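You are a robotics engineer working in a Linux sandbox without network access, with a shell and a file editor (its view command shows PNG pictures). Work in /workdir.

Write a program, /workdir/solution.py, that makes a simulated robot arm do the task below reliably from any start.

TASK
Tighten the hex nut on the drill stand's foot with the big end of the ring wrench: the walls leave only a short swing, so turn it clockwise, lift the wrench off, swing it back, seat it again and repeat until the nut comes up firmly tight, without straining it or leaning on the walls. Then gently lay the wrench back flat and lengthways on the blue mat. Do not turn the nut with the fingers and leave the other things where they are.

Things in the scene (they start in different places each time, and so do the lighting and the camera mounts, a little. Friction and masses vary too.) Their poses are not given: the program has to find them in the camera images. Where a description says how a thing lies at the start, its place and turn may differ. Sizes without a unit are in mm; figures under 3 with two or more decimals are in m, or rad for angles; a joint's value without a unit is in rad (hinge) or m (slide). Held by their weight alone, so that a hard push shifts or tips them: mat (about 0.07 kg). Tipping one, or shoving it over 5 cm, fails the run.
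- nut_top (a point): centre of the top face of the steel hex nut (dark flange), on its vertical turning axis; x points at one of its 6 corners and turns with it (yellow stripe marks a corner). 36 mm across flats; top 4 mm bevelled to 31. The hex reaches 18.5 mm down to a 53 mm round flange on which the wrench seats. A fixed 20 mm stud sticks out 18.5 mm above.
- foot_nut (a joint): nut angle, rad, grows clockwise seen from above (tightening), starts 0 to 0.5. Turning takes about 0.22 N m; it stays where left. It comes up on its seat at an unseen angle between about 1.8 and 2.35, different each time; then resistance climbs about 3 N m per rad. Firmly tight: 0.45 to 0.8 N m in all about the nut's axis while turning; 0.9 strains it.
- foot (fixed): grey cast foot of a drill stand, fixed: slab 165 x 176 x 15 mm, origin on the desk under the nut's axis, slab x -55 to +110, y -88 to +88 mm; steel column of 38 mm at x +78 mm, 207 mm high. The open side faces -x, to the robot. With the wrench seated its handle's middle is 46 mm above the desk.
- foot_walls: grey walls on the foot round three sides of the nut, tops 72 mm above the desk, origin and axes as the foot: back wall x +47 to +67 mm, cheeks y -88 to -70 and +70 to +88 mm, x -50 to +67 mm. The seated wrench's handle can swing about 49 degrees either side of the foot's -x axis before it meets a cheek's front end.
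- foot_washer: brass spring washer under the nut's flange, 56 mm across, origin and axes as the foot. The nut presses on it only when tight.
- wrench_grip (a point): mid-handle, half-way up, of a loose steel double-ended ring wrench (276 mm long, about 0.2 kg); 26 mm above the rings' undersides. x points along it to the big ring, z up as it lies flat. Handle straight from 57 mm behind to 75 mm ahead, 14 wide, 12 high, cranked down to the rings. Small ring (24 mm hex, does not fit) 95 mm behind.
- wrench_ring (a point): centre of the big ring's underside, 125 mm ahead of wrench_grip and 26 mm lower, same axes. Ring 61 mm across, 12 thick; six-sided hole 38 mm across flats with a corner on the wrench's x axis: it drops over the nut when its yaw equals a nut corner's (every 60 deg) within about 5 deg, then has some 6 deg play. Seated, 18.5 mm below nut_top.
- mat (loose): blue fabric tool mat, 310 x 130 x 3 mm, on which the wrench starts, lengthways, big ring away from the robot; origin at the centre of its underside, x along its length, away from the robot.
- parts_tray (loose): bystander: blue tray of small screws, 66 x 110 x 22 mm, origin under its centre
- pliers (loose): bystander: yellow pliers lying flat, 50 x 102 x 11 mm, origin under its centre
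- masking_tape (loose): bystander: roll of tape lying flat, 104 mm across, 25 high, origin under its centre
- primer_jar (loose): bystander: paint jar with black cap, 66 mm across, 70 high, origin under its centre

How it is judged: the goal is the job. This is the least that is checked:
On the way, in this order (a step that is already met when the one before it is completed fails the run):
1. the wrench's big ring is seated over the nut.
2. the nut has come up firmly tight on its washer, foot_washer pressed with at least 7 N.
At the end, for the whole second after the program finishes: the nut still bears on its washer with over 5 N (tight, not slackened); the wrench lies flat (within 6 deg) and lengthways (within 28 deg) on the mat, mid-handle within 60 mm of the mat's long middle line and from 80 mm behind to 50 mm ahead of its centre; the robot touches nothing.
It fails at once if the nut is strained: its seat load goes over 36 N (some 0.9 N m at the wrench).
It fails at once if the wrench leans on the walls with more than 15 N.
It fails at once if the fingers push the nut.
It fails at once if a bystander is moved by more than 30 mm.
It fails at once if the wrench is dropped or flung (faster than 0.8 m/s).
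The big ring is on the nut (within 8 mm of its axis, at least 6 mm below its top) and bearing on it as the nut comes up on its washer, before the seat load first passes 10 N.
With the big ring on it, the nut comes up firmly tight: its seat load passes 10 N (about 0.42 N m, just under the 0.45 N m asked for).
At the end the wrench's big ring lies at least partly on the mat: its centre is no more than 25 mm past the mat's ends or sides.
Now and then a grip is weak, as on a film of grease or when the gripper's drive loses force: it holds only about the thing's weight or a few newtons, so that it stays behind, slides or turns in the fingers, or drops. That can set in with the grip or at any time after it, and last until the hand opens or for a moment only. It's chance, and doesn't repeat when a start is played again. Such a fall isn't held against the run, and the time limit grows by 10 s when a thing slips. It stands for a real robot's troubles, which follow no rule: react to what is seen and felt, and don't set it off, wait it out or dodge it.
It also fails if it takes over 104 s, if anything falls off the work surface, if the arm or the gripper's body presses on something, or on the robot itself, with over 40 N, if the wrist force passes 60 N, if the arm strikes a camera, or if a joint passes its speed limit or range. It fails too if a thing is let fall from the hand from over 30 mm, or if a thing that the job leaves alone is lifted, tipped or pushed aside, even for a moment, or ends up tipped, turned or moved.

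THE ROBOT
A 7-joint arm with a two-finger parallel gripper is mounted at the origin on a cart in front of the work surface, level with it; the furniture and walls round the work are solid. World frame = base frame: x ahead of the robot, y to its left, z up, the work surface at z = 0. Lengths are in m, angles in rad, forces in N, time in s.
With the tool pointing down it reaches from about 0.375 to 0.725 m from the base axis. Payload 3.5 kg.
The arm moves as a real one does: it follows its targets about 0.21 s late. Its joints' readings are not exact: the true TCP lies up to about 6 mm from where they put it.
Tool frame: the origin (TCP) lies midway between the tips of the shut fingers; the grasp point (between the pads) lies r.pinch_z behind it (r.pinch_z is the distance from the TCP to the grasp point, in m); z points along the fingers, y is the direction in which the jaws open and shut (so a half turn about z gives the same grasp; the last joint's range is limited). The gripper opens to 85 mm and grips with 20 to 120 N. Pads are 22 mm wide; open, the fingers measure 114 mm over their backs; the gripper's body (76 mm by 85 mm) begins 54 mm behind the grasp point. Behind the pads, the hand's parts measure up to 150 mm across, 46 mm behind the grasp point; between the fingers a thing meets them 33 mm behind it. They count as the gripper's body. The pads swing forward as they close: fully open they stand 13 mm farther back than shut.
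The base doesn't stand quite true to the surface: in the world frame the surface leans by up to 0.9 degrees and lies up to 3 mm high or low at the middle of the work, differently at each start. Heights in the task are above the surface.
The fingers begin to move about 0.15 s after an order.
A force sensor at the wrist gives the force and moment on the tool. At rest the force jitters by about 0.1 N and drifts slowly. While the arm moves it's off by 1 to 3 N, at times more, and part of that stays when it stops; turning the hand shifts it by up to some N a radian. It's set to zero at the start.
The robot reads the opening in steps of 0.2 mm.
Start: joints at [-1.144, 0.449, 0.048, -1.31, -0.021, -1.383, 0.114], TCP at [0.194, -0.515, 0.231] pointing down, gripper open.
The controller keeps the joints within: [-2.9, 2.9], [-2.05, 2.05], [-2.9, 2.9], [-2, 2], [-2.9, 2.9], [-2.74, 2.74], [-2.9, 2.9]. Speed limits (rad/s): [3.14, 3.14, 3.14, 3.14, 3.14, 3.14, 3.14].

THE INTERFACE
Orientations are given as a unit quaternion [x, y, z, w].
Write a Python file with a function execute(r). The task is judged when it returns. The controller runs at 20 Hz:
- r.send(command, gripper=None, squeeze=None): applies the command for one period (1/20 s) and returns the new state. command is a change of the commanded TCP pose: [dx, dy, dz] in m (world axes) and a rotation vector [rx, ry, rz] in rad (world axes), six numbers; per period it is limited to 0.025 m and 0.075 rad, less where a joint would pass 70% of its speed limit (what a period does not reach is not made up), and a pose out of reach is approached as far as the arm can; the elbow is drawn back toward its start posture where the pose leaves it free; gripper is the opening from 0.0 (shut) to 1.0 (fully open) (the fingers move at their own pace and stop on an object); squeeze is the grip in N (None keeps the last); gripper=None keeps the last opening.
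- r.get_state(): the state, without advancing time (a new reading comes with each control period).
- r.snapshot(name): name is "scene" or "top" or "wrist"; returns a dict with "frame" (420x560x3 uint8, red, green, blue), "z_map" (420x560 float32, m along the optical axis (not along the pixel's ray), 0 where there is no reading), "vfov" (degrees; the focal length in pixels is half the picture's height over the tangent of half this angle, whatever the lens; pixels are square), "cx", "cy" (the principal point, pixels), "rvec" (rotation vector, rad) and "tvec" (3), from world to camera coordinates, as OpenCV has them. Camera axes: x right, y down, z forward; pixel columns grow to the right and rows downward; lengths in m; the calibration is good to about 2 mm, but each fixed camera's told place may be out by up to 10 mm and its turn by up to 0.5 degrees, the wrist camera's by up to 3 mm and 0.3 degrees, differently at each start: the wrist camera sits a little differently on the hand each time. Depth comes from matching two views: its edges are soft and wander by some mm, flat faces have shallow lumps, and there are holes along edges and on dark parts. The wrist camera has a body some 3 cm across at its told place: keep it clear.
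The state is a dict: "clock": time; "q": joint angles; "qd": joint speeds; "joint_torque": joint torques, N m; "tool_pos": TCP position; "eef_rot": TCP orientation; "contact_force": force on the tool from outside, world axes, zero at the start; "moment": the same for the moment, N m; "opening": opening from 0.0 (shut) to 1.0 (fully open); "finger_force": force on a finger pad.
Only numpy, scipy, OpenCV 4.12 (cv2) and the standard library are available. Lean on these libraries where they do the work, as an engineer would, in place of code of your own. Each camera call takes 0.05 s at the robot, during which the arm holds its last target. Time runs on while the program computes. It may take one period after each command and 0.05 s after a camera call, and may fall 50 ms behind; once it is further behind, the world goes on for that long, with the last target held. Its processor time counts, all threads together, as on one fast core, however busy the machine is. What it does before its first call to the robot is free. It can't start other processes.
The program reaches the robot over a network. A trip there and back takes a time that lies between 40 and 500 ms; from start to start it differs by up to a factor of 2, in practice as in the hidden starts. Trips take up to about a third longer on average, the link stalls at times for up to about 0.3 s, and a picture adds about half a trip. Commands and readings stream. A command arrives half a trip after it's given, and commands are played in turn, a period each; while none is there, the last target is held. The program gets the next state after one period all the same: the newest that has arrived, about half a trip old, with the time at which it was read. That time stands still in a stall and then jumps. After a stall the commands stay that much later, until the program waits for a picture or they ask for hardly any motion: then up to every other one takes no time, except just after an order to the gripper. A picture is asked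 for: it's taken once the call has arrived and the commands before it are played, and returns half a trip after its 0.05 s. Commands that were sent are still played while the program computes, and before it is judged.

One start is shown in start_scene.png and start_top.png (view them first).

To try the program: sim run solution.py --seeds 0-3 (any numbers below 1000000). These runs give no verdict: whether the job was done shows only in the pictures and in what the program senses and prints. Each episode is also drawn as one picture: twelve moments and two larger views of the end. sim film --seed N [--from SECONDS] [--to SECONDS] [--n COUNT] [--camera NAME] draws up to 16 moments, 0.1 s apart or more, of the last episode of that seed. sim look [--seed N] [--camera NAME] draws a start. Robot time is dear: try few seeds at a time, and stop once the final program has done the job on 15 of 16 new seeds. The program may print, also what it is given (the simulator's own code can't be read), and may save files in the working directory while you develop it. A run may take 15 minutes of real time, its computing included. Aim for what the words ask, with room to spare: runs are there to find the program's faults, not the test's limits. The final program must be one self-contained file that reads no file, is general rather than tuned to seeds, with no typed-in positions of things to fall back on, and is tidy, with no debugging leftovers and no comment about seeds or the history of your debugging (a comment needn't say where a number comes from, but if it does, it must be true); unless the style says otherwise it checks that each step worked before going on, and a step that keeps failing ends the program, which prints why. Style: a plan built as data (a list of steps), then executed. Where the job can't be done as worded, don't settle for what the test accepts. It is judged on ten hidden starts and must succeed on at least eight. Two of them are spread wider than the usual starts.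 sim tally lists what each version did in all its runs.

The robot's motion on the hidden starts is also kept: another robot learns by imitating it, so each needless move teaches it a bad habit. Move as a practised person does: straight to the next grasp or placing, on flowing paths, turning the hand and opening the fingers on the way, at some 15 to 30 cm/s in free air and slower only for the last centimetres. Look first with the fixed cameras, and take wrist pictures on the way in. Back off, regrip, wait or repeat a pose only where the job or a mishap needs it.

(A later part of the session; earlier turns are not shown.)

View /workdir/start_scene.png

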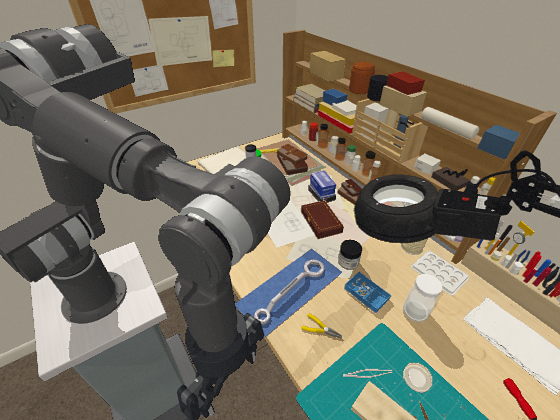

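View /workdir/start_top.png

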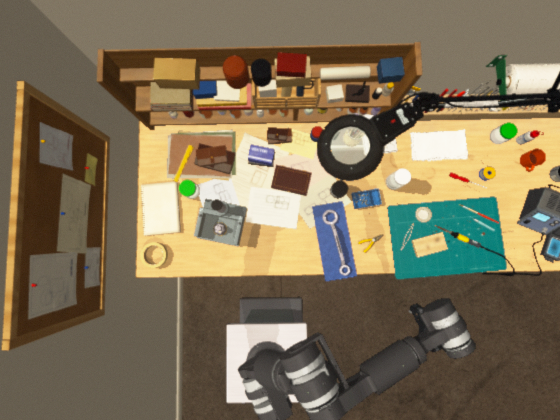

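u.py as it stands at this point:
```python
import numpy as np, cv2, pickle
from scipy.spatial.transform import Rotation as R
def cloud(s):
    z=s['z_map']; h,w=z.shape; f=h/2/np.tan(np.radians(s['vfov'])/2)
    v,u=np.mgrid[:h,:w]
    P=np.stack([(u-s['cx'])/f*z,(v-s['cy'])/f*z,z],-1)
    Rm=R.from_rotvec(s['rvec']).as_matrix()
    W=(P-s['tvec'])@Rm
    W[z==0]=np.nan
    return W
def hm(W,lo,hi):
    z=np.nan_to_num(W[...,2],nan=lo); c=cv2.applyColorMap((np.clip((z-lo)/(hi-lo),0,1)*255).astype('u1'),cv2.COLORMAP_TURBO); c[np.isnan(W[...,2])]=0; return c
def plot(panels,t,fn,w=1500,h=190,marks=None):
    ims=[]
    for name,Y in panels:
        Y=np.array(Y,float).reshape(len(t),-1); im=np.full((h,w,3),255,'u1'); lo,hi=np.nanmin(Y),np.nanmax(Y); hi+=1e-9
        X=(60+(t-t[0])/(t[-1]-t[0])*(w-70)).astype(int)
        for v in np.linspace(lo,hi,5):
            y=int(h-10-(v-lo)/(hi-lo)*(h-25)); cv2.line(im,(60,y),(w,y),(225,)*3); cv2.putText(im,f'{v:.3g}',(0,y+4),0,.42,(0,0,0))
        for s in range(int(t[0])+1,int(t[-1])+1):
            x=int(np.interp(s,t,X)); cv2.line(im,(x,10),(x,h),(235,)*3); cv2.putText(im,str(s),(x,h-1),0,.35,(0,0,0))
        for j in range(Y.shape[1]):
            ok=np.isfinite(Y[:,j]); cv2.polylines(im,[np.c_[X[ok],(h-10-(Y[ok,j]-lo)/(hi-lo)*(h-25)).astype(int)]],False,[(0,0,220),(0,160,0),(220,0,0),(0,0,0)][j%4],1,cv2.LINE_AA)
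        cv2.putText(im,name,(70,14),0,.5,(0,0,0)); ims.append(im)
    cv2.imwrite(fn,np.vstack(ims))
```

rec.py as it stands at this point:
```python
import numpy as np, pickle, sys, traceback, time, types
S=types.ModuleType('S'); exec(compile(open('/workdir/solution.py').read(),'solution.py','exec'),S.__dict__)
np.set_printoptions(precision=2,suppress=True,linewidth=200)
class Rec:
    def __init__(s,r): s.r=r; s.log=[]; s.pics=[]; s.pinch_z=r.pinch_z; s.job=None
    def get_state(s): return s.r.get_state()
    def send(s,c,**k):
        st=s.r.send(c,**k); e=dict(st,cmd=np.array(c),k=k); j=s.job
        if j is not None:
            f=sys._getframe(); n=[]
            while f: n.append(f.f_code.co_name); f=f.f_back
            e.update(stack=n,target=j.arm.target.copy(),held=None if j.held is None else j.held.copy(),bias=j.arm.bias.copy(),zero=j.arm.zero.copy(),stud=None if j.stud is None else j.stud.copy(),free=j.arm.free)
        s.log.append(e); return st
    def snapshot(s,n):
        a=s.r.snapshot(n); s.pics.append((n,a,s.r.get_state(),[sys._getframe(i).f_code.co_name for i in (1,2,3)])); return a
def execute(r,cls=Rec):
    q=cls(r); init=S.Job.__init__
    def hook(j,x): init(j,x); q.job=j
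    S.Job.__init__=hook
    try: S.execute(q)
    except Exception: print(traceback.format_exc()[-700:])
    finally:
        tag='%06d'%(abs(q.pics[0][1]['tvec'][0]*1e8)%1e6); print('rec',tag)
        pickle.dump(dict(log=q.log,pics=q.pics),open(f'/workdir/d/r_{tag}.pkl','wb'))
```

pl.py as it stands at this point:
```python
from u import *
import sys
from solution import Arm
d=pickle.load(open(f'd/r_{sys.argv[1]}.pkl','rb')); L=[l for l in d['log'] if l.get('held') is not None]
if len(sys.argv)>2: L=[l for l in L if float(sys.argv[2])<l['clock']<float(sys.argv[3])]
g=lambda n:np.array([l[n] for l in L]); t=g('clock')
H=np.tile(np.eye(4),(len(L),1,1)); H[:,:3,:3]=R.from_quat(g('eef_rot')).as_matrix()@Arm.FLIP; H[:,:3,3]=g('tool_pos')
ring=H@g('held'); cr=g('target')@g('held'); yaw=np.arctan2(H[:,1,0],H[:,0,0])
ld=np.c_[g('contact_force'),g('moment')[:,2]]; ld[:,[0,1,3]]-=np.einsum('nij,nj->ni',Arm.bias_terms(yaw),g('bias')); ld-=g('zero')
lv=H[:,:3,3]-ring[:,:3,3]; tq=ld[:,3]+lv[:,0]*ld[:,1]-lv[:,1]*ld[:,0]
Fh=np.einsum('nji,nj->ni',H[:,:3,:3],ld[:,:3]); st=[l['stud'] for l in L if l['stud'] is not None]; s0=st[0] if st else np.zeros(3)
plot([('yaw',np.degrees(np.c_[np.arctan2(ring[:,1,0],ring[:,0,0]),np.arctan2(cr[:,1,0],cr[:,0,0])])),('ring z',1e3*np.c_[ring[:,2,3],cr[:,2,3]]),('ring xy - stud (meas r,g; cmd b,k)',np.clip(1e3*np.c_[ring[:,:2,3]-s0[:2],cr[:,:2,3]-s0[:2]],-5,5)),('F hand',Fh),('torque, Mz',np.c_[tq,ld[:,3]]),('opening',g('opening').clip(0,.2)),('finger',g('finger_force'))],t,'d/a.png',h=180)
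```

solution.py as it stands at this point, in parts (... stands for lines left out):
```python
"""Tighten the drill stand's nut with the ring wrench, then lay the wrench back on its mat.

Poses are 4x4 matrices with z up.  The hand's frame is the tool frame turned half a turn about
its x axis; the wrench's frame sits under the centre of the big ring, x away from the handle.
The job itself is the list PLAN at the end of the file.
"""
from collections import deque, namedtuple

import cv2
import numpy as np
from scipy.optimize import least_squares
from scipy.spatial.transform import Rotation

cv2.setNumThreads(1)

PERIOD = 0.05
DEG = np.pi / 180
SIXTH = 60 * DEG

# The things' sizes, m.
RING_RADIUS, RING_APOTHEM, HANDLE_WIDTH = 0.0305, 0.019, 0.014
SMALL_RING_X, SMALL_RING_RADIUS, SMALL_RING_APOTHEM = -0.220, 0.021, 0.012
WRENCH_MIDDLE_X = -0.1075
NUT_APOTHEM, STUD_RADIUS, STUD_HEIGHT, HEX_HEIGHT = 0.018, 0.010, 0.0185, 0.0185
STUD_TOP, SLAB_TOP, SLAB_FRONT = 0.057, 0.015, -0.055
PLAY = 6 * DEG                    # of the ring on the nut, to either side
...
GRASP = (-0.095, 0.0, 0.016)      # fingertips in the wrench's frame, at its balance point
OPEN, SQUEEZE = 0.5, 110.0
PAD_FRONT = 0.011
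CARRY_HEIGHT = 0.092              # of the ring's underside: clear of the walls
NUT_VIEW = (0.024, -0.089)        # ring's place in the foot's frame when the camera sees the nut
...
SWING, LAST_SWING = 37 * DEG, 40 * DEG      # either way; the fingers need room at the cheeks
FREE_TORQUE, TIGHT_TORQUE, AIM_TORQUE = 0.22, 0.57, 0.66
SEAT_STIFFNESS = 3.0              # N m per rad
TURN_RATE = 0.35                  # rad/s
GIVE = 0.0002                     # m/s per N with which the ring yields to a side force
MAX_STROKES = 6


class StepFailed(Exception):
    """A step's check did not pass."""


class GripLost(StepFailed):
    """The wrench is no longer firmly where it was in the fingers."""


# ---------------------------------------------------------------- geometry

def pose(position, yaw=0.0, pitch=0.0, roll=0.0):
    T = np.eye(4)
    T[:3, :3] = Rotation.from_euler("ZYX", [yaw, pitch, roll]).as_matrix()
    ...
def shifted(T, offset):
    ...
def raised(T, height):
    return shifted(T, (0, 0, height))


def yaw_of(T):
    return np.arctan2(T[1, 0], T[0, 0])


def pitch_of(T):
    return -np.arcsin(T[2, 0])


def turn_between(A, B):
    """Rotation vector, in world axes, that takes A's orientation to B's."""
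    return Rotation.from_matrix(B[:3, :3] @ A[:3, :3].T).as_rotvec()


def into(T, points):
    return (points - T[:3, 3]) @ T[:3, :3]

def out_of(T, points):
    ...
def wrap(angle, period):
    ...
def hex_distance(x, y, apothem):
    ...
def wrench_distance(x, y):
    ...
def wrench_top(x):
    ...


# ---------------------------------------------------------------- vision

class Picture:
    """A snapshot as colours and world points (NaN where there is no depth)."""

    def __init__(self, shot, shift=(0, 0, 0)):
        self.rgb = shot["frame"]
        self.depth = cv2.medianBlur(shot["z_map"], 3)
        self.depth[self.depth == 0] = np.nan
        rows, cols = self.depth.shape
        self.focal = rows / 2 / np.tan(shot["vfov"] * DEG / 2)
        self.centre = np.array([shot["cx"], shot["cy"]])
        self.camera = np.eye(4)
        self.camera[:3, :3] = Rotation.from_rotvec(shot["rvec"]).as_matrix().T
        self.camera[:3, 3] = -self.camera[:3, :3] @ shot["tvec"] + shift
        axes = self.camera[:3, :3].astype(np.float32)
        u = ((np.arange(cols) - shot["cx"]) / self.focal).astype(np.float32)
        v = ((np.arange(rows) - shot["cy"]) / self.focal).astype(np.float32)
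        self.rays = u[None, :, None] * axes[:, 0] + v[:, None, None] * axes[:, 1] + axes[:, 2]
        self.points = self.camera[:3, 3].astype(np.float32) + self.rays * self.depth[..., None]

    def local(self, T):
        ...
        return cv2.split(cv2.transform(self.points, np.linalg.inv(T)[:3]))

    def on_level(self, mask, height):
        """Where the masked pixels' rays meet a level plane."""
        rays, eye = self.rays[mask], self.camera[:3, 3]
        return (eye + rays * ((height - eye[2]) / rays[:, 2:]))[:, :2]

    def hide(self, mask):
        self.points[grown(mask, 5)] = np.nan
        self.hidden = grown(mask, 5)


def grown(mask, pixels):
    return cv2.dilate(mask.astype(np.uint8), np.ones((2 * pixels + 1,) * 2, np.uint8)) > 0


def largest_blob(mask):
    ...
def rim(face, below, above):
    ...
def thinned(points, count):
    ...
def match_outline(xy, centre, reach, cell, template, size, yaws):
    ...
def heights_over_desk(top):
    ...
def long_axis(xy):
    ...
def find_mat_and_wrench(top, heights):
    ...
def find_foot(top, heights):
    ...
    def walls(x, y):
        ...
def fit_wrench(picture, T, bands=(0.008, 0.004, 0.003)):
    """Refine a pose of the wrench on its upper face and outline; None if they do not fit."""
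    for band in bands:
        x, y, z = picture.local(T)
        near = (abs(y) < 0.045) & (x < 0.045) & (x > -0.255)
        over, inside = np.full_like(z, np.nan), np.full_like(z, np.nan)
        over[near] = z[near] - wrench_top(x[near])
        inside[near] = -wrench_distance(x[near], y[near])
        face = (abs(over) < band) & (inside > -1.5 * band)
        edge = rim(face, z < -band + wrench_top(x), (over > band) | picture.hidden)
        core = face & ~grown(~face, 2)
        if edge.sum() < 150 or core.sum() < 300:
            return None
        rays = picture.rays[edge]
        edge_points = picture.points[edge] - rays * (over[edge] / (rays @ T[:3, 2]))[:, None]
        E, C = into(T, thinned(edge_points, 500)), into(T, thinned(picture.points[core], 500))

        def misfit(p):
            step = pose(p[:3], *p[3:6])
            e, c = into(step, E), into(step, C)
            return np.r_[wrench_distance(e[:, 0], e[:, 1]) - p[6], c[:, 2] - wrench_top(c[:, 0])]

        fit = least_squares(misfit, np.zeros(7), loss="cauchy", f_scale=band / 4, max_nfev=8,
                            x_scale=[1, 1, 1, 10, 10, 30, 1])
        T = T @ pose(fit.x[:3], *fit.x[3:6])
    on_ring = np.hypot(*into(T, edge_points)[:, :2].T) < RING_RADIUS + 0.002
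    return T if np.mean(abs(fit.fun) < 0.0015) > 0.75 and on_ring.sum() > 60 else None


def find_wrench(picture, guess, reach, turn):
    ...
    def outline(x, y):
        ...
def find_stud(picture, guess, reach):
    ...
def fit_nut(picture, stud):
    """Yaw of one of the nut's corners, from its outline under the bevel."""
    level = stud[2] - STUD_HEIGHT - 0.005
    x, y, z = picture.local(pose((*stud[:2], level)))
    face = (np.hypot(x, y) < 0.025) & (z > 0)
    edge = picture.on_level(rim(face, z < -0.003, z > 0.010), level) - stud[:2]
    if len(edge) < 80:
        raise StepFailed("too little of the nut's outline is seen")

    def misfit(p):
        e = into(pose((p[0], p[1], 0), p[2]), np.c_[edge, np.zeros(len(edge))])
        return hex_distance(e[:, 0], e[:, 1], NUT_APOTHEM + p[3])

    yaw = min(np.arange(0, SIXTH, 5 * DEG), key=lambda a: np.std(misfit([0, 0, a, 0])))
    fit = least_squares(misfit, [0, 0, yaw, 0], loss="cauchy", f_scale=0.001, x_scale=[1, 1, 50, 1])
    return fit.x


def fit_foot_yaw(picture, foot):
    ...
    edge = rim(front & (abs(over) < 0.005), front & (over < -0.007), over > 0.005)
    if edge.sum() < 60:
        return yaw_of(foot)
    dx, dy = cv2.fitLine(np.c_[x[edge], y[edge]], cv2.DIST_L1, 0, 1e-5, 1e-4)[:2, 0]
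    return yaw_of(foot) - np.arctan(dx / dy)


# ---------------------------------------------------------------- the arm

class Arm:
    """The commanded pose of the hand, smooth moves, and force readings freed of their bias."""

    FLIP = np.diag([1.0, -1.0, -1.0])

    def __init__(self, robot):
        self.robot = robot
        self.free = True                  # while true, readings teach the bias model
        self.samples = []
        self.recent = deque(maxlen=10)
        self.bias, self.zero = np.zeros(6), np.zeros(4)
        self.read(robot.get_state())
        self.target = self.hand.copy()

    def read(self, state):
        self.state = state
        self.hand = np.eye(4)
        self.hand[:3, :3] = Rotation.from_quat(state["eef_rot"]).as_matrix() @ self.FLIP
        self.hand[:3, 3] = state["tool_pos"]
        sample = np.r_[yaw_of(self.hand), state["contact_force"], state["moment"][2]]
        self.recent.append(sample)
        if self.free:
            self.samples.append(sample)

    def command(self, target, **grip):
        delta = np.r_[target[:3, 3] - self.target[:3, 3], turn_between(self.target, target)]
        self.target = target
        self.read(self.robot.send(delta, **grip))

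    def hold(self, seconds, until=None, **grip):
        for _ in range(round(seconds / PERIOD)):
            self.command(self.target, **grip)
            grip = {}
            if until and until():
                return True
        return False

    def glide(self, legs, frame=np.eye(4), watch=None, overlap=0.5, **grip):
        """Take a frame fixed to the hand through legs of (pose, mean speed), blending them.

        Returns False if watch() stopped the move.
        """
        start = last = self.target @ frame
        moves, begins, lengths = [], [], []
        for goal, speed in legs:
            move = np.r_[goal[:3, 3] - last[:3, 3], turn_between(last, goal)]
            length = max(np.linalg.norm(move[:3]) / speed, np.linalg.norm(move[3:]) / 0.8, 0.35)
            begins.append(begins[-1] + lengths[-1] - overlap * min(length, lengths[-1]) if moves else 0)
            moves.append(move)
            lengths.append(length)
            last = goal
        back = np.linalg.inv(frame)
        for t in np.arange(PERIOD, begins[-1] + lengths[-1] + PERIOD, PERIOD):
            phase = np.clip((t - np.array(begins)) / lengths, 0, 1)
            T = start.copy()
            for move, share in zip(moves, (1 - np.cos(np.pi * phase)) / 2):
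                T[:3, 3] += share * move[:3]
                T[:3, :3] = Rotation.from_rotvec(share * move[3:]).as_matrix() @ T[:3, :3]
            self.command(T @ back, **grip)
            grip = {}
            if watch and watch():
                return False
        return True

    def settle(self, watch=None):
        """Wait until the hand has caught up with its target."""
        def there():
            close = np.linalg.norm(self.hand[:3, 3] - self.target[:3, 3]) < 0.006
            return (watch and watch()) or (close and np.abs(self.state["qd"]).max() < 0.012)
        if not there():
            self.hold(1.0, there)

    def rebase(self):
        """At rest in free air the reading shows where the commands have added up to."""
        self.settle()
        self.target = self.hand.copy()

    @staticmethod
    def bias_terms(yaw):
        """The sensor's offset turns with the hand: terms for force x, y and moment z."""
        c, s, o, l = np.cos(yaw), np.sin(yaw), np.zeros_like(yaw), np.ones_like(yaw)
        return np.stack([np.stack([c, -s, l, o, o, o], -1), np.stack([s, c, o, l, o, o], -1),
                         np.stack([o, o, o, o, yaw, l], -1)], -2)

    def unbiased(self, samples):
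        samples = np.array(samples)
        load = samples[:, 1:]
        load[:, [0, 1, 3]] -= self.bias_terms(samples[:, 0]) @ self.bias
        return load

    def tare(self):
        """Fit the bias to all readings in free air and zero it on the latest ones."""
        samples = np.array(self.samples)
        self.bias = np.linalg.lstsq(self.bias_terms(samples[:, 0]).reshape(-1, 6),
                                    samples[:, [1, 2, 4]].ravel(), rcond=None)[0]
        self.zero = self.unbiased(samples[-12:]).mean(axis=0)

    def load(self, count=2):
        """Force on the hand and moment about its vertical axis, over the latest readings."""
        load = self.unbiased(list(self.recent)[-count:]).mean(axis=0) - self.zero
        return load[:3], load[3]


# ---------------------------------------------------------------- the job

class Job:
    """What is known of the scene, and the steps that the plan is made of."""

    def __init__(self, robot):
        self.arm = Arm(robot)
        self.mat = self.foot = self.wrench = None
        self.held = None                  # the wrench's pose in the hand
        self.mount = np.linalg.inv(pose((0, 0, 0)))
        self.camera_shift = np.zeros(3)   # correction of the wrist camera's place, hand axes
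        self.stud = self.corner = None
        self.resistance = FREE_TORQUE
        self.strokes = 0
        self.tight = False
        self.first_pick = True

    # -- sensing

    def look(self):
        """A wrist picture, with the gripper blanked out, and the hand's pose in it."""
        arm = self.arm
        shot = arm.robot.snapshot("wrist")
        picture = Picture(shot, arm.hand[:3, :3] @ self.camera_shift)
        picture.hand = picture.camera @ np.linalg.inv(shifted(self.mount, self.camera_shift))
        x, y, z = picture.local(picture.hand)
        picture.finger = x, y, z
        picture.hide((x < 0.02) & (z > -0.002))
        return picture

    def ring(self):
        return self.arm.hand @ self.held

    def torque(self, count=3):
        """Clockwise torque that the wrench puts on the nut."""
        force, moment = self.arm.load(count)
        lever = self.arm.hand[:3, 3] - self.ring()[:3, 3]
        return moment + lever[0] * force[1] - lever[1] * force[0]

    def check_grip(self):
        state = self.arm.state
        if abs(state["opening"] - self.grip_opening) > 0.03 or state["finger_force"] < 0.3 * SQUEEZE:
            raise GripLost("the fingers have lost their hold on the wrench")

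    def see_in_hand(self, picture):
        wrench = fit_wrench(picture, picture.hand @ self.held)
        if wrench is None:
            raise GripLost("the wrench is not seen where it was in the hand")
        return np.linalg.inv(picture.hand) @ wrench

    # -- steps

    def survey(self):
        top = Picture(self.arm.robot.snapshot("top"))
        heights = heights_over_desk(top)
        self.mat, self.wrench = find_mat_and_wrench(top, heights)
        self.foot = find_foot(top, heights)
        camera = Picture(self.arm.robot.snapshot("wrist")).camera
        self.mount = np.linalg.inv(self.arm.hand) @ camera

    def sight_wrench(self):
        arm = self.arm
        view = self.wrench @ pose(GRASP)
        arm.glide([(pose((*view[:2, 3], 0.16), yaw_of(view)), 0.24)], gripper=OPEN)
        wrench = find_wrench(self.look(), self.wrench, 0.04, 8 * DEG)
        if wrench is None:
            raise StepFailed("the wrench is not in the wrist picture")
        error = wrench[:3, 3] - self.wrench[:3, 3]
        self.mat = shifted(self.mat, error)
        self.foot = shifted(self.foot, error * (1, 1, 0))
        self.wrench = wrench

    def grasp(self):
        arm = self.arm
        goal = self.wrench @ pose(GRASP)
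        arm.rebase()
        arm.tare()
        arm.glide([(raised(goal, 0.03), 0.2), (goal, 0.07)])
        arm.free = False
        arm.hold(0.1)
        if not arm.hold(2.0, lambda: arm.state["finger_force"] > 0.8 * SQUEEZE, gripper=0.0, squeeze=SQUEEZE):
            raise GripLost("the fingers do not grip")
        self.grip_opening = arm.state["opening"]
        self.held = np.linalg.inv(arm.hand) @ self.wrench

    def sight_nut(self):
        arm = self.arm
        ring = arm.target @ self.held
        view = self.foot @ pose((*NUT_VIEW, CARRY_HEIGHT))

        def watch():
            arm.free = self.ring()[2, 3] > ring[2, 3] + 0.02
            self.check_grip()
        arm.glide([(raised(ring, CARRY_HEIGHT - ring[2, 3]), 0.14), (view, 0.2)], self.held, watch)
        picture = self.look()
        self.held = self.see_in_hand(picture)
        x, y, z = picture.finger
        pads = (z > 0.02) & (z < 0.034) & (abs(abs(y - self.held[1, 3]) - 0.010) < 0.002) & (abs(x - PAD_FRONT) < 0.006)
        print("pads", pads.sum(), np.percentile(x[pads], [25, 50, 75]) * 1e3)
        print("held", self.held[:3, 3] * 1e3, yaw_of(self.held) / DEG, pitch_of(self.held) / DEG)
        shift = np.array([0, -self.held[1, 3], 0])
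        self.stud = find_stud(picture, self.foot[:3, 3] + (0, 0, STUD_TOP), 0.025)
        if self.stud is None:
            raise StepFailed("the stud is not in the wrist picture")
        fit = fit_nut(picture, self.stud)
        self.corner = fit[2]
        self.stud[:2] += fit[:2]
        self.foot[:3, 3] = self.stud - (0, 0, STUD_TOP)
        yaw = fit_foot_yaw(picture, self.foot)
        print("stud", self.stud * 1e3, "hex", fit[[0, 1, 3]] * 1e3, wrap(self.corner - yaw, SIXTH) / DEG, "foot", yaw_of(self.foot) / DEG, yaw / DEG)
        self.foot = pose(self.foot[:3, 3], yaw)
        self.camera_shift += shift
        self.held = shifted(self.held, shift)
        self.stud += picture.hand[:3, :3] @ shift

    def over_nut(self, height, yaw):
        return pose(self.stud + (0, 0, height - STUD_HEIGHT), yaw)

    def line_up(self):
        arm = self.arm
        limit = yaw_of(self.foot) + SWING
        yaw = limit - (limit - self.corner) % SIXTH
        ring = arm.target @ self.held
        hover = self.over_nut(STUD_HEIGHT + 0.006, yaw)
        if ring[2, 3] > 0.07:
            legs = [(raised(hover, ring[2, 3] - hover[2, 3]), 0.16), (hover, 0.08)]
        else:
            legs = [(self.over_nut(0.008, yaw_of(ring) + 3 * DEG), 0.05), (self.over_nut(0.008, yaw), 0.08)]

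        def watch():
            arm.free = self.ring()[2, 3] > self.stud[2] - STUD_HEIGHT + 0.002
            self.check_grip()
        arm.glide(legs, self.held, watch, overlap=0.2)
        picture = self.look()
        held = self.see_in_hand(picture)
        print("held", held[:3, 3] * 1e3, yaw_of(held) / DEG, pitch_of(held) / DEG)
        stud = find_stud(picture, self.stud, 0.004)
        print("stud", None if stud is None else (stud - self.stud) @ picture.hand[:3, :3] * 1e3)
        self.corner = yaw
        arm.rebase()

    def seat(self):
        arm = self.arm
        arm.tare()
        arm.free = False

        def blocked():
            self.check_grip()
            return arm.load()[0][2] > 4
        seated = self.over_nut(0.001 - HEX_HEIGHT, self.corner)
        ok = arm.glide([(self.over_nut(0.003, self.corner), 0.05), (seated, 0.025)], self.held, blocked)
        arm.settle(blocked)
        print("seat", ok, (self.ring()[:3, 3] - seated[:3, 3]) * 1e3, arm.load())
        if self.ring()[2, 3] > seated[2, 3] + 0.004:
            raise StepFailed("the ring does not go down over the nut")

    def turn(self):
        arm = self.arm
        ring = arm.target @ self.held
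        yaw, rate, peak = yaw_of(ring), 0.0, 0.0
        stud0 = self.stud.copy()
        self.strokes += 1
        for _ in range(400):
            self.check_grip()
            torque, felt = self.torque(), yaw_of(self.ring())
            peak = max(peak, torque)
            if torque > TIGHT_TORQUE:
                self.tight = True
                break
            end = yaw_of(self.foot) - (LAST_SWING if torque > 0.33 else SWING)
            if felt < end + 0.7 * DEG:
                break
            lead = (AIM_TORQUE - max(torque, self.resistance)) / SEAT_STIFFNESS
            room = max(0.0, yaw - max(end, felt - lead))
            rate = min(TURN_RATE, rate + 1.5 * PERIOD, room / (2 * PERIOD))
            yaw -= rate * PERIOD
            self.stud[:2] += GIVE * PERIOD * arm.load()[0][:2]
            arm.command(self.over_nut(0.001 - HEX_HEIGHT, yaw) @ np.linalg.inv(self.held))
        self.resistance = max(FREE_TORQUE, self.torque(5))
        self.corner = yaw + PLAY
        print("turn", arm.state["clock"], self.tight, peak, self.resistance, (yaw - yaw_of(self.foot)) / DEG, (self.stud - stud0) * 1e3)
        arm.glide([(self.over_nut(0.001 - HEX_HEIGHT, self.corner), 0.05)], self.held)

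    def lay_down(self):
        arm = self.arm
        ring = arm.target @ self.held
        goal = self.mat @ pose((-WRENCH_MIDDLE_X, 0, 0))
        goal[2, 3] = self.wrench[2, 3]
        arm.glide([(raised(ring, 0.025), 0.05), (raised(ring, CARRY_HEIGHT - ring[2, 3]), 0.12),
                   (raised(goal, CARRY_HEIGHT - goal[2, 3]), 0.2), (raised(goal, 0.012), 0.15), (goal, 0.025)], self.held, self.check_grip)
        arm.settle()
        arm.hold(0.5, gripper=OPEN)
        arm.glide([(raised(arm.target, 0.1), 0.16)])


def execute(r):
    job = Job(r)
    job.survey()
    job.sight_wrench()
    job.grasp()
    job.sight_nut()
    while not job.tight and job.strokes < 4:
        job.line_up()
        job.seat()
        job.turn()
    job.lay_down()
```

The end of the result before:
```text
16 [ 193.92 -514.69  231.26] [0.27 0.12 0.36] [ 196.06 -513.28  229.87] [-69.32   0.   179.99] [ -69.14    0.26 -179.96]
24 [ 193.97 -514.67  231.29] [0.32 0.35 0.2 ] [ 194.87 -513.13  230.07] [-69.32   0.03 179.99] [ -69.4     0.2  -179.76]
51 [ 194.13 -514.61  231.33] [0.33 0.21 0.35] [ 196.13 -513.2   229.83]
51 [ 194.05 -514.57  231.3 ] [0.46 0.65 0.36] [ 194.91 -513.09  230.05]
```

```bash
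cd /workdir; python3 - <<'E'
s=open('solution.py').read()
head=s[:s.index("# ---------------------------------------------------------------- the arm")]
a=head.index("# The things' sizes"); b=head.index("class StepFailed")
head=head[:a]+'''START_TCP = np.array([0.194, -0.515, 0.231])      # where the controller's target begins
REACH = (0.36, 0.74)

# The things' sizes, m.
RING_RADIUS, RING_APOTHEM, HANDLE_WIDTH = 0.0305, 0.019, 0.014
SMALL_RING_X, SMALL_RING_RADIUS, SMALL_RING_APOTHEM = -0.220, 0.021, 0.012
WRENCH_MIDDLE_X = -0.1075
NUT_APOTHEM, STUD_RADIUS, STUD_HEIGHT, HEX_HEIGHT = 0.018, 0.010, 0.0185, 0.0185
STUD_TOP, SLAB_TOP, SLAB_FRONT = 0.057, 0.015, -0.055
PLAY = 6 * DEG                    # of the ring on the nut, to either side

# Holding the wrench.
GRASP = (-0.095, 0.0, 0.016)      # fingertips in the wrench's frame, near its balance point
OPEN, SQUEEZE = 0.38, 110.0
CARRY_HEIGHT = 0.092              # of the ring's underside: clear of the walls
NUT_IN_VIEW = (-0.024, 0.089, 0)  # from the ring: here the wrist camera sees the nut beside it
HOVER, SEATED = 0.008, 0.0007 - HEX_HEIGHT        # ring's underside over the nut's top

# Turning the nut.
SWING, LAST_SWING = 37 * DEG, 40 * DEG            # either way; the fingers need room at the cheeks
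FREE_TORQUE, TIGHT_TORQUE, AIM_TORQUE = 0.22, 0.55, 0.66
SEAT_STIFFNESS = 3.0              # N m per rad
LEAST_TURN = 1.0                  # rad; the nut cannot be on its seat any sooner
TURN_RATE = 0.35                  # rad/s
GIVE = 0.00025                    # m/s per N with which the ring yields to a side force
MAX_STROKES, MAX_FAILURES = 7, 4


'''+head[b:]
head=head.replace('''class GripLost(StepFailed):
    """The wrench is no longer firmly where it was in the fingers."""
''','''class GripLost(StepFailed):
    """The wrench is no longer firmly where it was in the fingers."""
''')
head=head.replace('''def pitch_of(T):
    return -np.arcsin(T[2, 0])
''','''def pitch_of(T):
    return -np.arcsin(T[2, 0])


def gap(A, B):
    return np.linalg.norm(A[:3, 3] - B[:3, 3])
''')
a=head.index("    def __init__(self, shot, shift"); b=head.index("        self.rgb")
head=head[:a]+"    def __init__(self, shot, shift=(0, 0, 0)):\n"+head[b:]
head=head.replace('''    def hide(self, mask):
        self.points[grown(mask, 5)] = np.nan
        self.hidden = grown(mask, 5)
''','''
class WristPicture(Picture):
    """A wrist snapshot, with the hand's pose at that moment and the gripper blanked out."""

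    def __init__(self, shot, mount, correction):
        """mount: the camera's told pose on the hand; correction: a shift of it, in hand axes."""
        axes = Rotation.from_rotvec(shot["rvec"]).as_matrix().T @ mount[:3, :3].T
        super().__init__(shot, axes @ correction)
        self.hand = self.camera @ np.linalg.inv(shifted(mount, correction))
        x, y, z = self.local(self.hand)
        self.hidden = grown((x < 0.02) & (z > -0.002), 5)
        self.points[self.hidden] = np.nan
''')
head=head.replace('''    on_ring = np.hypot(*into(T, edge_points)[:, :2].T) < RING_RADIUS + 0.002
    return T if np.mean(abs(fit.fun) < 0.0015) > 0.75 and on_ring.sum() > 60 else None
''','''    good = abs(fit.fun) < 0.0015
    on_ring = good[:len(E)][E[:, 0] > -RING_RADIUS]
    return T if good.mean() > 0.75 and len(on_ring) > 40 and on_ring.mean() > 0.7 else None
''')
head=head.replace('''    """Yaw of one of the nut's corners, from its outline under the bevel."""''','''    """The nut's axis (as the centre of the stud's top) and the yaw of one of its corners."""''')
head=head.replace('''    return fit.x


def fit_foot''','''    if np.median(abs(fit.fun)) > 0.001 or np.hypot(*fit.x[:2]) > 0.005:
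        raise StepFailed("the nut's outline is not a hexagon round the stud")
    return stud + (*fit.x[:2], 0), fit.x[2]


def fit_foot''')
tail='''# ---------------------------------------------------------------- the arm

class Arm:
    """The commanded pose of the hand, smooth moves, and force readings freed of their bias."""

    FLIP = np.diag([1.0, -1.0, -1.0])

    def __init__(self, robot):
        self.robot = robot
        self.free = True                  # while true, readings teach the bias model
        self.samples = []
        self.recent = deque(maxlen=10)
        self.bias, self.zero = np.zeros(6), np.zeros(4)
        self.read(robot.get_state())
        start = pose(START_TCP, yaw_of(self.hand))
        self.target = start if gap(start, self.hand) < 0.008 else self.hand.copy()

    def read(self, state):
        self.state = state
        self.hand = np.eye(4)
        self.hand[:3, :3] = Rotation.from_quat(state["eef_rot"]).as_matrix() @ self.FLIP
        self.hand[:3, 3] = state["tool_pos"]
        sample = np.r_[yaw_of(self.hand), state["contact_force"], state["moment"][2]]
        self.recent.append(sample)
        if self.free:
            self.samples.append(sample)

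    def command(self, target, **grip):
        delta = np.r_[target[:3, 3] - self.target[:3, 3], turn_between(self.target, target)]
        self.target = target
        self.read(self.robot.send(delta, **grip))

    def wait(self, until, seconds, **grip):
        """Hold the target until a condition is met; False if the time runs out first."""
        for _ in range(round(seconds / PERIOD)):
            if not grip and until():
                return True
            self.command(self.target, **grip)
            grip = {}
        return until()

    def glide(self, legs, frame=np.eye(4), watch=None, overlap=0.5, **grip):
        """Take a frame fixed to the hand through legs of (pose, mean speed), blending them.

        Returns False if watch() stopped the move.
        """
        start = last = self.target @ frame
        moves, begins, lengths = [], [], []
        for goal, speed in legs:
            move = np.r_[goal[:3, 3] - last[:3, 3], turn_between(last, goal)]
            length = max(np.linalg.norm(move[:3]) / speed, np.linalg.norm(move[3:]) / 0.8, 0.35)
            shared = overlap * min(length, lengths[-1]) if moves else 0
            begins.append(begins[-1] + lengths[-1] - shared if moves else 0)
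            moves.append(move)
            lengths.append(length)
            last = goal
        back = np.linalg.inv(frame)
        for t in np.arange(PERIOD, begins[-1] + lengths[-1] + PERIOD, PERIOD):
            phase = np.clip((t - np.array(begins)) / lengths, 0, 1)
            T = start.copy()
            for move, share in zip(moves, (1 - np.cos(np.pi * phase)) / 2):
                T[:3, 3] += share * move[:3]
                T[:3, :3] = Rotation.from_rotvec(share * move[3:]).as_matrix() @ T[:3, :3]
            self.command(T @ back, **grip)
            grip = {}
            if watch and watch():
                return False
        return True

    def descend(self, legs, frame, touch, watch=None):
        """Glide down until the hand arrives (True) or meets an upward force `touch` (False)."""
        def pressed():
            if watch:
                watch()
            return self.load()[0][2] > touch

        if self.glide(legs, frame, pressed):
            self.wait(lambda: pressed() or self.hand[2, 3] < self.target[2, 3] + 0.0015, 0.8)
        if not pressed():
            return True
        self.glide([(raised(self.target, max(0, self.hand[2, 3] - self.target[2, 3])), 0.1)])
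        return False

    @staticmethod
    def bias_terms(yaw):
        """The sensor's offset turns with the hand: terms for force x, y and moment z."""
        c, s, zero, one = np.cos(yaw), np.sin(yaw), np.zeros_like(yaw), np.ones_like(yaw)
        return np.stack([np.stack([c, -s, one, zero, zero, zero], -1),
                         np.stack([s, c, zero, one, zero, zero], -1),
                         np.stack([zero, zero, zero, zero, yaw, one], -1)], -2)

    def unbiased(self, samples):
        samples = np.array(samples)
        load = samples[:, 1:]
        load[:, [0, 1, 3]] -= self.bias_terms(samples[:, 0]) @ self.bias
        return load

    def tare(self):
        """Fit the bias to all readings in free air and zero it on the latest ones."""
        samples = np.array(self.samples)
        self.bias = np.linalg.lstsq(self.bias_terms(samples[:, 0]).reshape(-1, 6),
                                    samples[:, [1, 2, 4]].ravel(), rcond=None)[0]
        self.zero = self.unbiased(samples[-30:]).mean(axis=0)

    def load(self, count=2):
        """Force on the hand and moment about its vertical axis, over the latest readings."""
        load = self.unbiased(list(self.recent)[-count:]).mean(axis=0) - self.zero
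        return load[:3], load[3]


# ---------------------------------------------------------------- the job

class Job:
    """What is known of the scene, and the steps that the plan is made of."""

    def __init__(self, robot):
        self.arm = Arm(robot)
        self.foot = None
        self.home = None                  # the wrench's pose lying along the middle of the mat
        self.wrench = None                # where it was last seen or held
        self.held = None                  # its pose in the hand, if it is held
        self.grip_opening = None
        self.mount = None
        self.correction = np.zeros(3)     # of the wrist camera's place on the hand
        self.stud = None                  # centre of the stud's top
        self.corner = None                # yaw at which the ring fits the nut
        self.seated = self.tight = False
        self.resistance, self.turned, self.strokes = FREE_TORQUE, 0.0, 0

    # -- sensing and checks

    def look(self):
        return WristPicture(self.arm.robot.snapshot("wrist"), self.mount, self.correction)

    def ring(self):
        return self.arm.hand @ self.held

    def over_nut(self, height, yaw):
        return pose(self.stud + (0, 0, height - STUD_HEIGHT), yaw)

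    def round_stud(self, ring):
        return (self.stud is not None and ring[2, 3] < self.stud[2]
                and np.linalg.norm(ring[:2, 3] - self.stud[:2]) < 0.012)

    def on_nut(self, ring):
        return self.round_stud(ring) and ring[2, 3] < self.stud[2] - STUD_HEIGHT - 0.009

    def wrench_is_home(self):
        if self.held is not None:
            return False
        lying = np.linalg.inv(self.home) @ self.wrench
        x, y, z = out_of(lying, np.array([WRENCH_MIDDLE_X, 0, 0])) - (WRENCH_MIDDLE_X, 0, 0)
        return (abs(x) < 0.025 and abs(y) < 0.025 and abs(z) < 0.006
                and abs(yaw_of(lying)) < 12 * DEG and lying[2, 2] > np.cos(3.5 * DEG))

    def torque(self, count):
        """Clockwise torque that the wrench puts on the nut."""
        force, moment = self.arm.load(count)
        lever = self.arm.hand[:3, 3] - self.ring()[:3, 3]
        return moment + lever[0] * force[1] - lever[1] * force[0]

    def fingers_hold(self):
        return abs(self.arm.state["opening"] - self.grip_opening) < 0.03

    def check_grip(self):
        self.wrench = self.ring()
        if not self.fingers_hold() or self.arm.state["finger_force"] < 0.3 * SQUEEZE:
            raise GripLost("the fingers have lost their hold on the wrench")

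    def check_in_hand(self, picture):
        """See that the wrench has not slid or tipped in the fingers, and note its exact pose."""
        wrench = fit_wrench(picture, picture.hand @ self.held)
        if wrench is None:
            raise GripLost("the wrench is not seen where it was in the hand")
        held, before = np.linalg.inv(picture.hand) @ wrench, self.held
        if np.linalg.norm((held - before)[[0, 2], 3]) > 0.0035:
            raise GripLost("the wrench has moved in the fingers")
        self.held = held

    def lift_legs(self):
        """Straight up off the nut or the desk, to the carrying height."""
        ring = self.arm.target @ self.held
        lowest = min(ring[2, 3], out_of(ring, np.array([SMALL_RING_X, 0, 0]))[2])
        legs = [(raised(ring, max(CARRY_HEIGHT - lowest, 0)), 0.13)]
        if self.round_stud(ring):
            legs = [(self.over_nut(STUD_HEIGHT, yaw_of(ring)), 0.06),
                    (pose((*self.stud[:2], CARRY_HEIGHT), yaw_of(ring)), 0.09)]
        return legs

    def let_go(self):
        arm = self.arm
        self.wrench, self.held = self.ring(), None
        if not arm.wait(lambda: arm.state["opening"] > OPEN - 0.12, 1.5, gripper=OPEN):
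            raise StepFailed("the fingers do not open")

    def rise_over_wrench(self, height):
        """Take the open hand up to where the wrist camera sees the whole wrench."""
        arm, grasp = self.arm, self.wrench @ pose(GRASP)
        view = pose((*grasp[:2, 3], height), yaw_of(grasp))
        legs = [(view, 0.18)]
        if arm.target[2, 3] < 0.09 and np.linalg.norm((view - arm.target)[:2, 3]) > 0.005:
            legs.insert(0, (raised(arm.target, 0.1 - arm.target[2, 3]), 0.15))

        def watch():
            arm.free = arm.hand[2, 3] > 0.09
        arm.glide(legs, watch=watch, gripper=OPEN)

    # -- steps of the job

    def survey(self):
        robot = self.arm.robot
        top = Picture(robot.snapshot("top"))
        heights = heights_over_desk(top)
        mat, self.wrench = find_mat_and_wrench(top, heights)
        self.home = mat @ pose((-WRENCH_MIDDLE_X, 0, 0))
        self.foot = find_foot(top, heights)
        self.mount = np.linalg.inv(self.arm.hand) @ Picture(robot.snapshot("wrist")).camera

    def sight_wrench(self):
        """Fly to the wrench and find it exactly, which also shows the top camera's error."""
        grasp = self.wrench @ pose(GRASP)
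        self.arm.glide([(pose((*grasp[:2, 3], 0.16), yaw_of(grasp)), 0.22)], gripper=OPEN)
        wrench = find_wrench(self.look(), self.wrench, 0.05, 10 * DEG)
        if wrench is None:
            raise StepFailed("the wrench is not in the wrist picture")
        error = (wrench - self.wrench)[:3, 3]
        self.foot = shifted(self.foot, error * (1, 1, 0))
        home = pose(self.home[:3, 3] + error, yaw_of(self.home) - yaw_of(wrench))
        home[:3, :3] = home[:3, :3] @ wrench[:3, :3]
        self.home, self.wrench = home, wrench

    def grasp(self):
        arm = self.arm
        goal = self.wrench @ pose(GRASP)
        if not REACH[0] < np.hypot(*goal[:2, 3]) < REACH[1] or goal[2, 2] < np.cos(35 * DEG):
            raise StepFailed("the wrench lies where the hand cannot take it")
        arm.tare()
        arm.free = False
        legs = [(goal, 0.07)]
        if gap(arm.target, goal) > 0.05:
            legs.insert(0, (goal @ pose((0, 0, 0.035)), 0.17))
        if not arm.glide(legs, watch=lambda: arm.load()[0][2] > 10, overlap=0.4):
            raise StepFailed("the fingers meet something on the way to the handle")
        arm.wait(lambda: arm.state["finger_force"] > 0.7 * SQUEEZE, 1.5, gripper=0.0, squeeze=SQUEEZE)
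        held = np.linalg.inv(arm.hand) @ self.wrench
        self.held = pose(held[:3, 3] * (1, 0, 1), pitch=pitch_of(held))
        self.grip_opening = arm.state["opening"]
        self.seated = self.on_nut(self.wrench)
        if self.seated:
            self.corner = yaw_of(self.wrench)
        if not 0.09 < self.grip_opening < 0.21:
            raise GripLost("the fingers have not closed on the handle")
        self.check_grip()

    def sight_nut(self):
        """Carry the wrench to beside the nut; one picture then shows both ring and nut."""
        arm = self.arm
        yaw = yaw_of(self.foot) + np.clip(yaw_of(arm.target) - yaw_of(self.foot), 0, 15 * DEG)
        view = pose((*self.foot[:2, 3], CARRY_HEIGHT), yaw) @ pose(np.negative(NUT_IN_VIEW))

        def watch():
            self.check_grip()
            arm.free = self.wrench[2, 3] > CARRY_HEIGHT - 0.02
        arm.glide(self.lift_legs() + [(view, 0.19)], self.held, watch)
        picture = self.look()
        self.check_in_hand(picture)
        stud = find_stud(picture, self.foot[:3, 3] + (0, 0, STUD_TOP), 0.03)
        if stud is None:
            raise StepFailed("the stud is not in the wrist picture")
        self.foot[:3, 3] = stud - (0, 0, STUD_TOP)
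        stud, corner = fit_nut(picture, stud)
        self.foot = pose(stud - (0, 0, STUD_TOP), fit_foot_yaw(picture, self.foot))
        limit = yaw_of(self.foot) + SWING
        self.corner = limit - (limit - corner) % SIXTH
        # The fingers centre the handle, so what it seems to be off by is the camera's error.
        error = np.array([0, self.held[1, 3], 0])
        self.correction -= error
        self.held = shifted(self.held, -error)
        self.stud = stud - picture.hand[:3, :3] @ error

    def line_up(self):
        hover = self.over_nut(STUD_HEIGHT + 0.006, self.corner)
        above = raised(hover, CARRY_HEIGHT - hover[2, 3])
        self.arm.glide([(above, 0.14), (hover, 0.08)], self.held, self.check_grip)
        self.aim()

    def aim(self):
        """Look at the stud through the ring and correct the nut's place by it."""
        picture = self.look()
        self.check_in_hand(picture)
        stud = find_stud(picture, self.stud, 0.004)
        if stud is not None and np.linalg.norm(stud - self.stud) < 0.005:
            self.stud += 0.7 * (stud - self.stud)
        self.arm.tare()

    def seat(self):
        arm = self.arm
        arm.free = False
        goal = self.over_nut(SEATED, self.corner)
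        legs = [(goal, 0.025)]
        if not self.seated:
            legs.insert(0, (self.over_nut(0.004, self.corner), 0.05))
        arm.descend(legs, self.held, 6.0, self.check_grip)
        self.seated = self.ring()[2, 3] < goal[2, 3] + 0.004
        if not self.seated:
            raise StepFailed("the ring does not go down over the nut")

    def turn(self):
        """One clockwise stroke, to the end of the swing or until the nut is tight.

        The target never leads the hand by more than would bring a seated nut to AIM_TORQUE,
        so late readings cannot make it overshoot.
        """
        arm = self.arm
        self.strokes += 1
        if self.strokes > MAX_STROKES:
            raise StepFailed("the nut does not come up tight")
        yaw, rate, yielded = self.corner, 0.0, np.zeros(3)
        for _ in range(round(15 / PERIOD)):
            self.check_grip()
            felt, side_force = yaw_of(self.wrench), arm.load()[0] * (1, 1, 0)
            torque, steady = self.torque(3), self.torque(6)
            self.turned += max(0.0, self.corner - PLAY - felt)
            self.corner = min(self.corner, felt + PLAY)
            if np.linalg.norm(side_force) > 14 or (steady > TIGHT_TORQUE and self.turned < LEAST_TURN):
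                raise StepFailed("the wrench is pushing against something")
            self.resistance = max(self.resistance, min(steady, TIGHT_TORQUE))
            self.tight = steady > TIGHT_TORQUE
            end = yaw_of(self.foot) - (LAST_SWING if steady > 0.34 else SWING)
            if self.tight or felt < end + 1.5 * DEG:
                break
            expected = torque if torque > FREE_TORQUE else self.resistance
            lead = (AIM_TORQUE - expected) / SEAT_STIFFNESS
            room = max(0.0, yaw - max(end, felt - lead))
            rate = min(TURN_RATE, rate + 1.5 * PERIOD, room / (2 * PERIOD))
            yaw -= rate * PERIOD
            yielded += GIVE * PERIOD * side_force
            arm.command(shifted(self.over_nut(SEATED, yaw), yielded) @ np.linalg.inv(self.held))
        else:
            raise StepFailed("the stroke does not come to an end")
        self.turned += max(0.0, self.corner - PLAY - yaw)
        self.corner = yaw + PLAY
        arm.glide([(self.over_nut(SEATED, self.corner), 0.05)], self.held, self.check_grip)

    def swing_back(self):
        """Lift the ring off the hex, still round the stud, and go back by one corner."""
        arm = self.arm
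        clear = self.over_nut(0.003, self.corner)[2, 3]

        def watch():
            self.check_grip()
            arm.free = self.wrench[2, 3] > clear
            if arm.free and abs(arm.load(1)[1]) > 0.18 and abs(arm.load(4)[1]) > 0.18:
                raise GripLost("the ring has stayed on the nut")
        self.seated = False
        arm.glide([(self.over_nut(HOVER, self.corner), 0.05),
                   (self.over_nut(HOVER, self.corner + SIXTH), 0.05)], self.held, watch, overlap=0.3)
        self.corner += SIXTH
        self.aim()

    def lay_down(self):
        arm = self.arm
        above = raised(self.home, CARRY_HEIGHT - self.home[2, 3])

        def watch():
            self.check_grip()
            arm.free = self.wrench[2, 3] > CARRY_HEIGHT - 0.02
        self.seated = False
        arm.glide(self.lift_legs() + [(above, 0.19), (raised(self.home, 0.025), 0.13)], self.held, watch)
        self.check_in_hand(self.look())
        arm.tare()
        arm.free = False
        arm.descend([(self.home, 0.035)], self.held, 3.0, self.check_grip)
        if gap(self.ring(), self.home) > 0.008:
            raise GripLost("the wrench touches down too soon")
        self.let_go()

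    def withdraw(self):
        if self.arm.target[2, 3] < 0.1:
            self.rise_over_wrench(0.13)
        wrench = find_wrench(self.look(), self.wrench, 0.04, 10 * DEG)
        if wrench is None:
            raise StepFailed("the wrench is not seen on the mat")
        self.wrench = wrench
        if not self.wrench_is_home():
            raise StepFailed("the wrench does not lie flat along the mat")

    # -- steps after a mishap

    def set_down(self):
        """Let a badly held wrench rest, on the nut if it is there and else on the mat."""
        arm = self.arm
        arm.free = self.seated = False
        del arm.samples[max(40, len(arm.samples) - 40):]
        picture = self.look()
        arm.command(arm.target)
        seen = find_wrench(picture, picture.hand @ self.held, 0.06, 10 * DEG)
        in_hand = 0.06 < arm.state["opening"]
        if seen is not None and in_hand:
            self.held = np.linalg.inv(picture.hand) @ seen
            in_hand = abs(np.linalg.inv(self.held)[2, 3] - GRASP[2]) < 0.016
        if not in_hand:
            self.held, self.wrench = None, self.wrench if seen is None else seen
            arm.wait(lambda: True, 0.1, gripper=OPEN)
            return

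        def dropped():
            self.wrench = self.ring()
            return arm.state["opening"] < 0.06
        ring = arm.target @ self.held
        if self.round_stud(ring):
            height = 0.003 - HEX_HEIGHT if self.on_nut(ring) else 0.003
            yaw = yaw_of(ring)
            if self.on_nut(ring) and abs(self.corner - yaw) < 2 * PLAY:
                yaw = self.corner
            drop = STUD_TOP - STUD_HEIGHT + height - 0.003
            rest = self.over_nut(height, yaw) @ pose((0, 0, 0), pitch=-drop / 0.24)
            arm.descend([(rest, 0.02)], self.held, 4.0)
        else:
            legs = [(raised(self.home, 0.025), 0.13)]
            if np.linalg.norm((ring - self.home)[:2, 3]) > 0.06:
                above = raised(self.home, CARRY_HEIGHT - self.home[2, 3])
                legs = self.lift_legs() + [(above, 0.17)] + legs
            elif ring[2, 3] < self.home[2, 3] + 0.025:
                legs = [(pose((*ring[:2, 3], self.home[2, 3] + 0.012), yaw_of(ring)), 0.05)]
            if not arm.glide(legs, self.held, dropped):
                self.held = None
                arm.wait(lambda: True, 0.1, gripper=OPEN)
                return
            ring = arm.target @ self.held
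            arm.descend([(raised(ring, self.home[2, 3] - ring[2, 3]), 0.035)], self.held, 4.0)
        self.let_go()

    def search(self):
        """Find the loose wrench again, from ever higher up."""
        for height, reach, turn in (0.14, 0.08, 30 * DEG), (0.28, 0.18, 90 * DEG):
            self.rise_over_wrench(height)
            wrench = find_wrench(self.look(), self.wrench, reach, turn)
            if wrench is not None:
                self.wrench = wrench
                return
        raise StepFailed("the wrench is not to be seen")


# ---------------------------------------------------------------- the plan

# A step is passed over unless `needed`.  After it comes `then`, or else the next in the list.
# If it fails the plan goes on at `retry`, or at "set down" if the grip was at fault.
Step = namedtuple("Step", "name run retry needed then", defaults=[lambda job: True, None])


def loose_nut(job):
    return not job.tight


def ring_off_loose_nut(job):
    return not job.tight and not job.seated


PLAN = [
    Step("survey", Job.survey, "survey"),
    Step("sight wrench", Job.sight_wrench, "sight wrench"),
    Step("grasp", Job.grasp, "search", lambda job: not (job.tight and job.wrench_is_home())),
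    Step("sight nut", Job.sight_nut, "sight nut", ring_off_loose_nut),
    Step("line up", Job.line_up, "sight nut", ring_off_loose_nut),
    Step("seat", Job.seat, "sight nut", loose_nut),
    Step("turn", Job.turn, "sight nut", loose_nut),
    Step("swing back", Job.swing_back, "sight nut", loose_nut, then="seat"),
    Step("lay down", Job.lay_down, "search", lambda job: job.held is not None),
    Step("withdraw", Job.withdraw, "search", then="done"),
    Step("set down", Job.set_down, "search"),
    Step("search", Job.search, "search", then="grasp"),
]


def execute(r):
    job = Job(r)
    names = [step.name for step in PLAN]
    failures = Counter()
    name = names[0]
    while name != "done":
        index = names.index(name)
        step = PLAN[index]
        if not step.needed(job):
            name = names[index + 1]
            continue
        try:
            step.run(job)
            name = step.then or names[index + 1]
        except StepFailed as failure:
            failures[name] += 1
            print(f"{job.arm.state['clock']:.1f} s, {name}: {failure}")
            if failures[name] >= MAX_FAILURES:
                print(f"Giving up: '{name}' keeps failing.")
                return
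            job.seated = False
            name = "set down" if isinstance(failure, GripLost) else step.retry
    print(f"Done: the nut is tight after {job.strokes} strokes and the wrench is back on the mat.")
'''
head=head.replace("from collections import deque, namedtuple","from collections import Counter, deque, namedtuple")
open('solution.py','w').write(head+tail)
E
cat > rep.py <<'E'
from u import *
import sys, solution as S
from solution import *
np.set_printoptions(precision=1,suppress=True,linewidth=220)
for tag in sys.argv[1:]:
    d=pickle.load(open(f'd/r_{tag}.pkl','rb')); L=[l for l in d['log'] if l.get('held') is not None]
    g=lambda n:np.array([l[n] for l in L]); t=g('clock')
    H=np.tile(np.eye(4),(len(L),1,1)); H[:,:3,:3]=R.from_quat(g('eef_rot')).as_matrix()@Arm.FLIP; H[:,:3,3]=g('tool_pos')
    ring=H@g('held'); yaw=np.arctan2(H[:,1,0],H[:,0,0])
    ld=np.c_[g('contact_force'),g('moment')[:,2]]; ld[:,[0,1,3]]-=np.einsum('nij,nj->ni',Arm.bias_terms(yaw),g('bias')); ld-=g('zero')
    lv=H[:,:3,3]-ring[:,:3,3]; tq=np.convolve(ld[:,3]+lv[:,0]*ld[:,1]-lv[:,1]*ld[:,0],np.ones(3)/3,'same')
    st=[l['stack'][l['stack'].index('execute')-1] for l in L]; out=[]; i=0
    while i<len(L):
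        j=i
        while j<len(L) and st[j]==st[i]: j+=1
        if st[i]=='seat': out.append(f"seat[Fz{ld[i:j,2].max():.1f} Fxy{np.hypot(*ld[i:j,:2].T).max():.1f} dz{1e3*(ring[min(j+8,len(L)-1),2,3]-L[i]['stud'][2]+.037):.1f}]")
        if st[i]=='turn':
            e=np.argmax(tq[i:j]>.13); out.append(f"turn[take{np.degrees(yaw[i]-yaw[i+e]):.0f} sw{np.degrees(yaw[i]-yaw[i:j].min()):.0f} med{np.median(tq[i+e:j]):.2f} max{tq[i:j+8].max():.2f} Fxy{np.hypot(*ld[i:j,:2].T).max():.1f}]")
        if st[i]=='lay_down': out.append(f"lay[Fz{ld[j-14:j,2].max():.1f}]")
        i=j
    print(tag,' '.join(out))
    if len(d['pics'])>3:
        s0=d['pics'][1]; H0=np.eye(4); H0[:3,:3]=R.from_quat(s0[2]['eef_rot']).as_matrix()@Arm.FLIP; H0[:3,3]=s0[2]['tool_pos']; mount=np.linalg.inv(H0)@Picture(s0[1]).camera
        ss=[l['stud'] for l in L if l['stud'] is not None]; ch=[(b-a)*1e3 for a,b in zip(ss,ss[1:]) if np.any(a!=b)]
        p=Picture(d['pics'][3][1]); x,y,z=p.local(p.camera@np.linalg.inv(mount)); m=(z>.02)&(z<.034)&(abs(y)<.016)&(abs(x-.011)<.008)
        print('       stud corr',*ch,'pad x',np.percentile(x[m],[50,90])*1e3 if m.any() else 0)
E
sim run rec.py --seeds 2-5
```

```text
seed 2: ran (48.82 s, 0.78 s of it while the program computed)
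  peaks (forces smoothed over 0.04 s; joint_speed as a share of its limit): {'wrist_N': 29.03, 'joint_speed': 0.45}
  printed:
    14.5 s, swing back: the wrench has moved in the fingers
    19.3 s, turn: the fingers have lost their hold on the wrench
    31.2 s, seat: the ring does not go down over the nut
    35.2 s, seat: the ring does not go down over the nut
    Done: the nut is tight after 4 strokes and the wrench is back on the mat.
    rec 955842
seed 3: ran (28.77 s, 0.35 s of it while the program computed)
  peaks (forces smoothed over 0.04 s; joint_speed as a share of its limit): {'wrist_N': 11.29, 'joint_speed': 0.42}
  printed:
    Done: the nut is tight after 2 strokes and the wrench is back on the mat.
    rec 703019
seed 4: ran (35.95 s, 0.38 s of it while the program computed)
  peaks (forces smoothed over 0.04 s; joint_speed as a share of its limit): {'wrist_N': 11.53, 'joint_speed': 0.42}
  printed:
    Done: the nut is tight after 3 strokes and the wrench is back on the mat.
    rec 580513
seed 5: ran (27.83 s, 0.36 s of it while the program computed)
  peaks (forces smoothed over 0.04 s; joint_speed as a share of its limit): {'wrist_N': 8.6, 'joint_speed': 0.42}
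  printed:
    Done: the nut is tight after 2 strokes and the wrench is back on the mat.
    rec 941991
seed 2 drawn, picture: /workdir/pics/film_10_2.png
seed 3 drawn, picture: /workdir/pics/film_10_3.png
seed 4 drawn, picture: /workdir/pics/film_10_4.png
seed 5 drawn, picture: /workdir/pics/film_10_5.png
4 run
```

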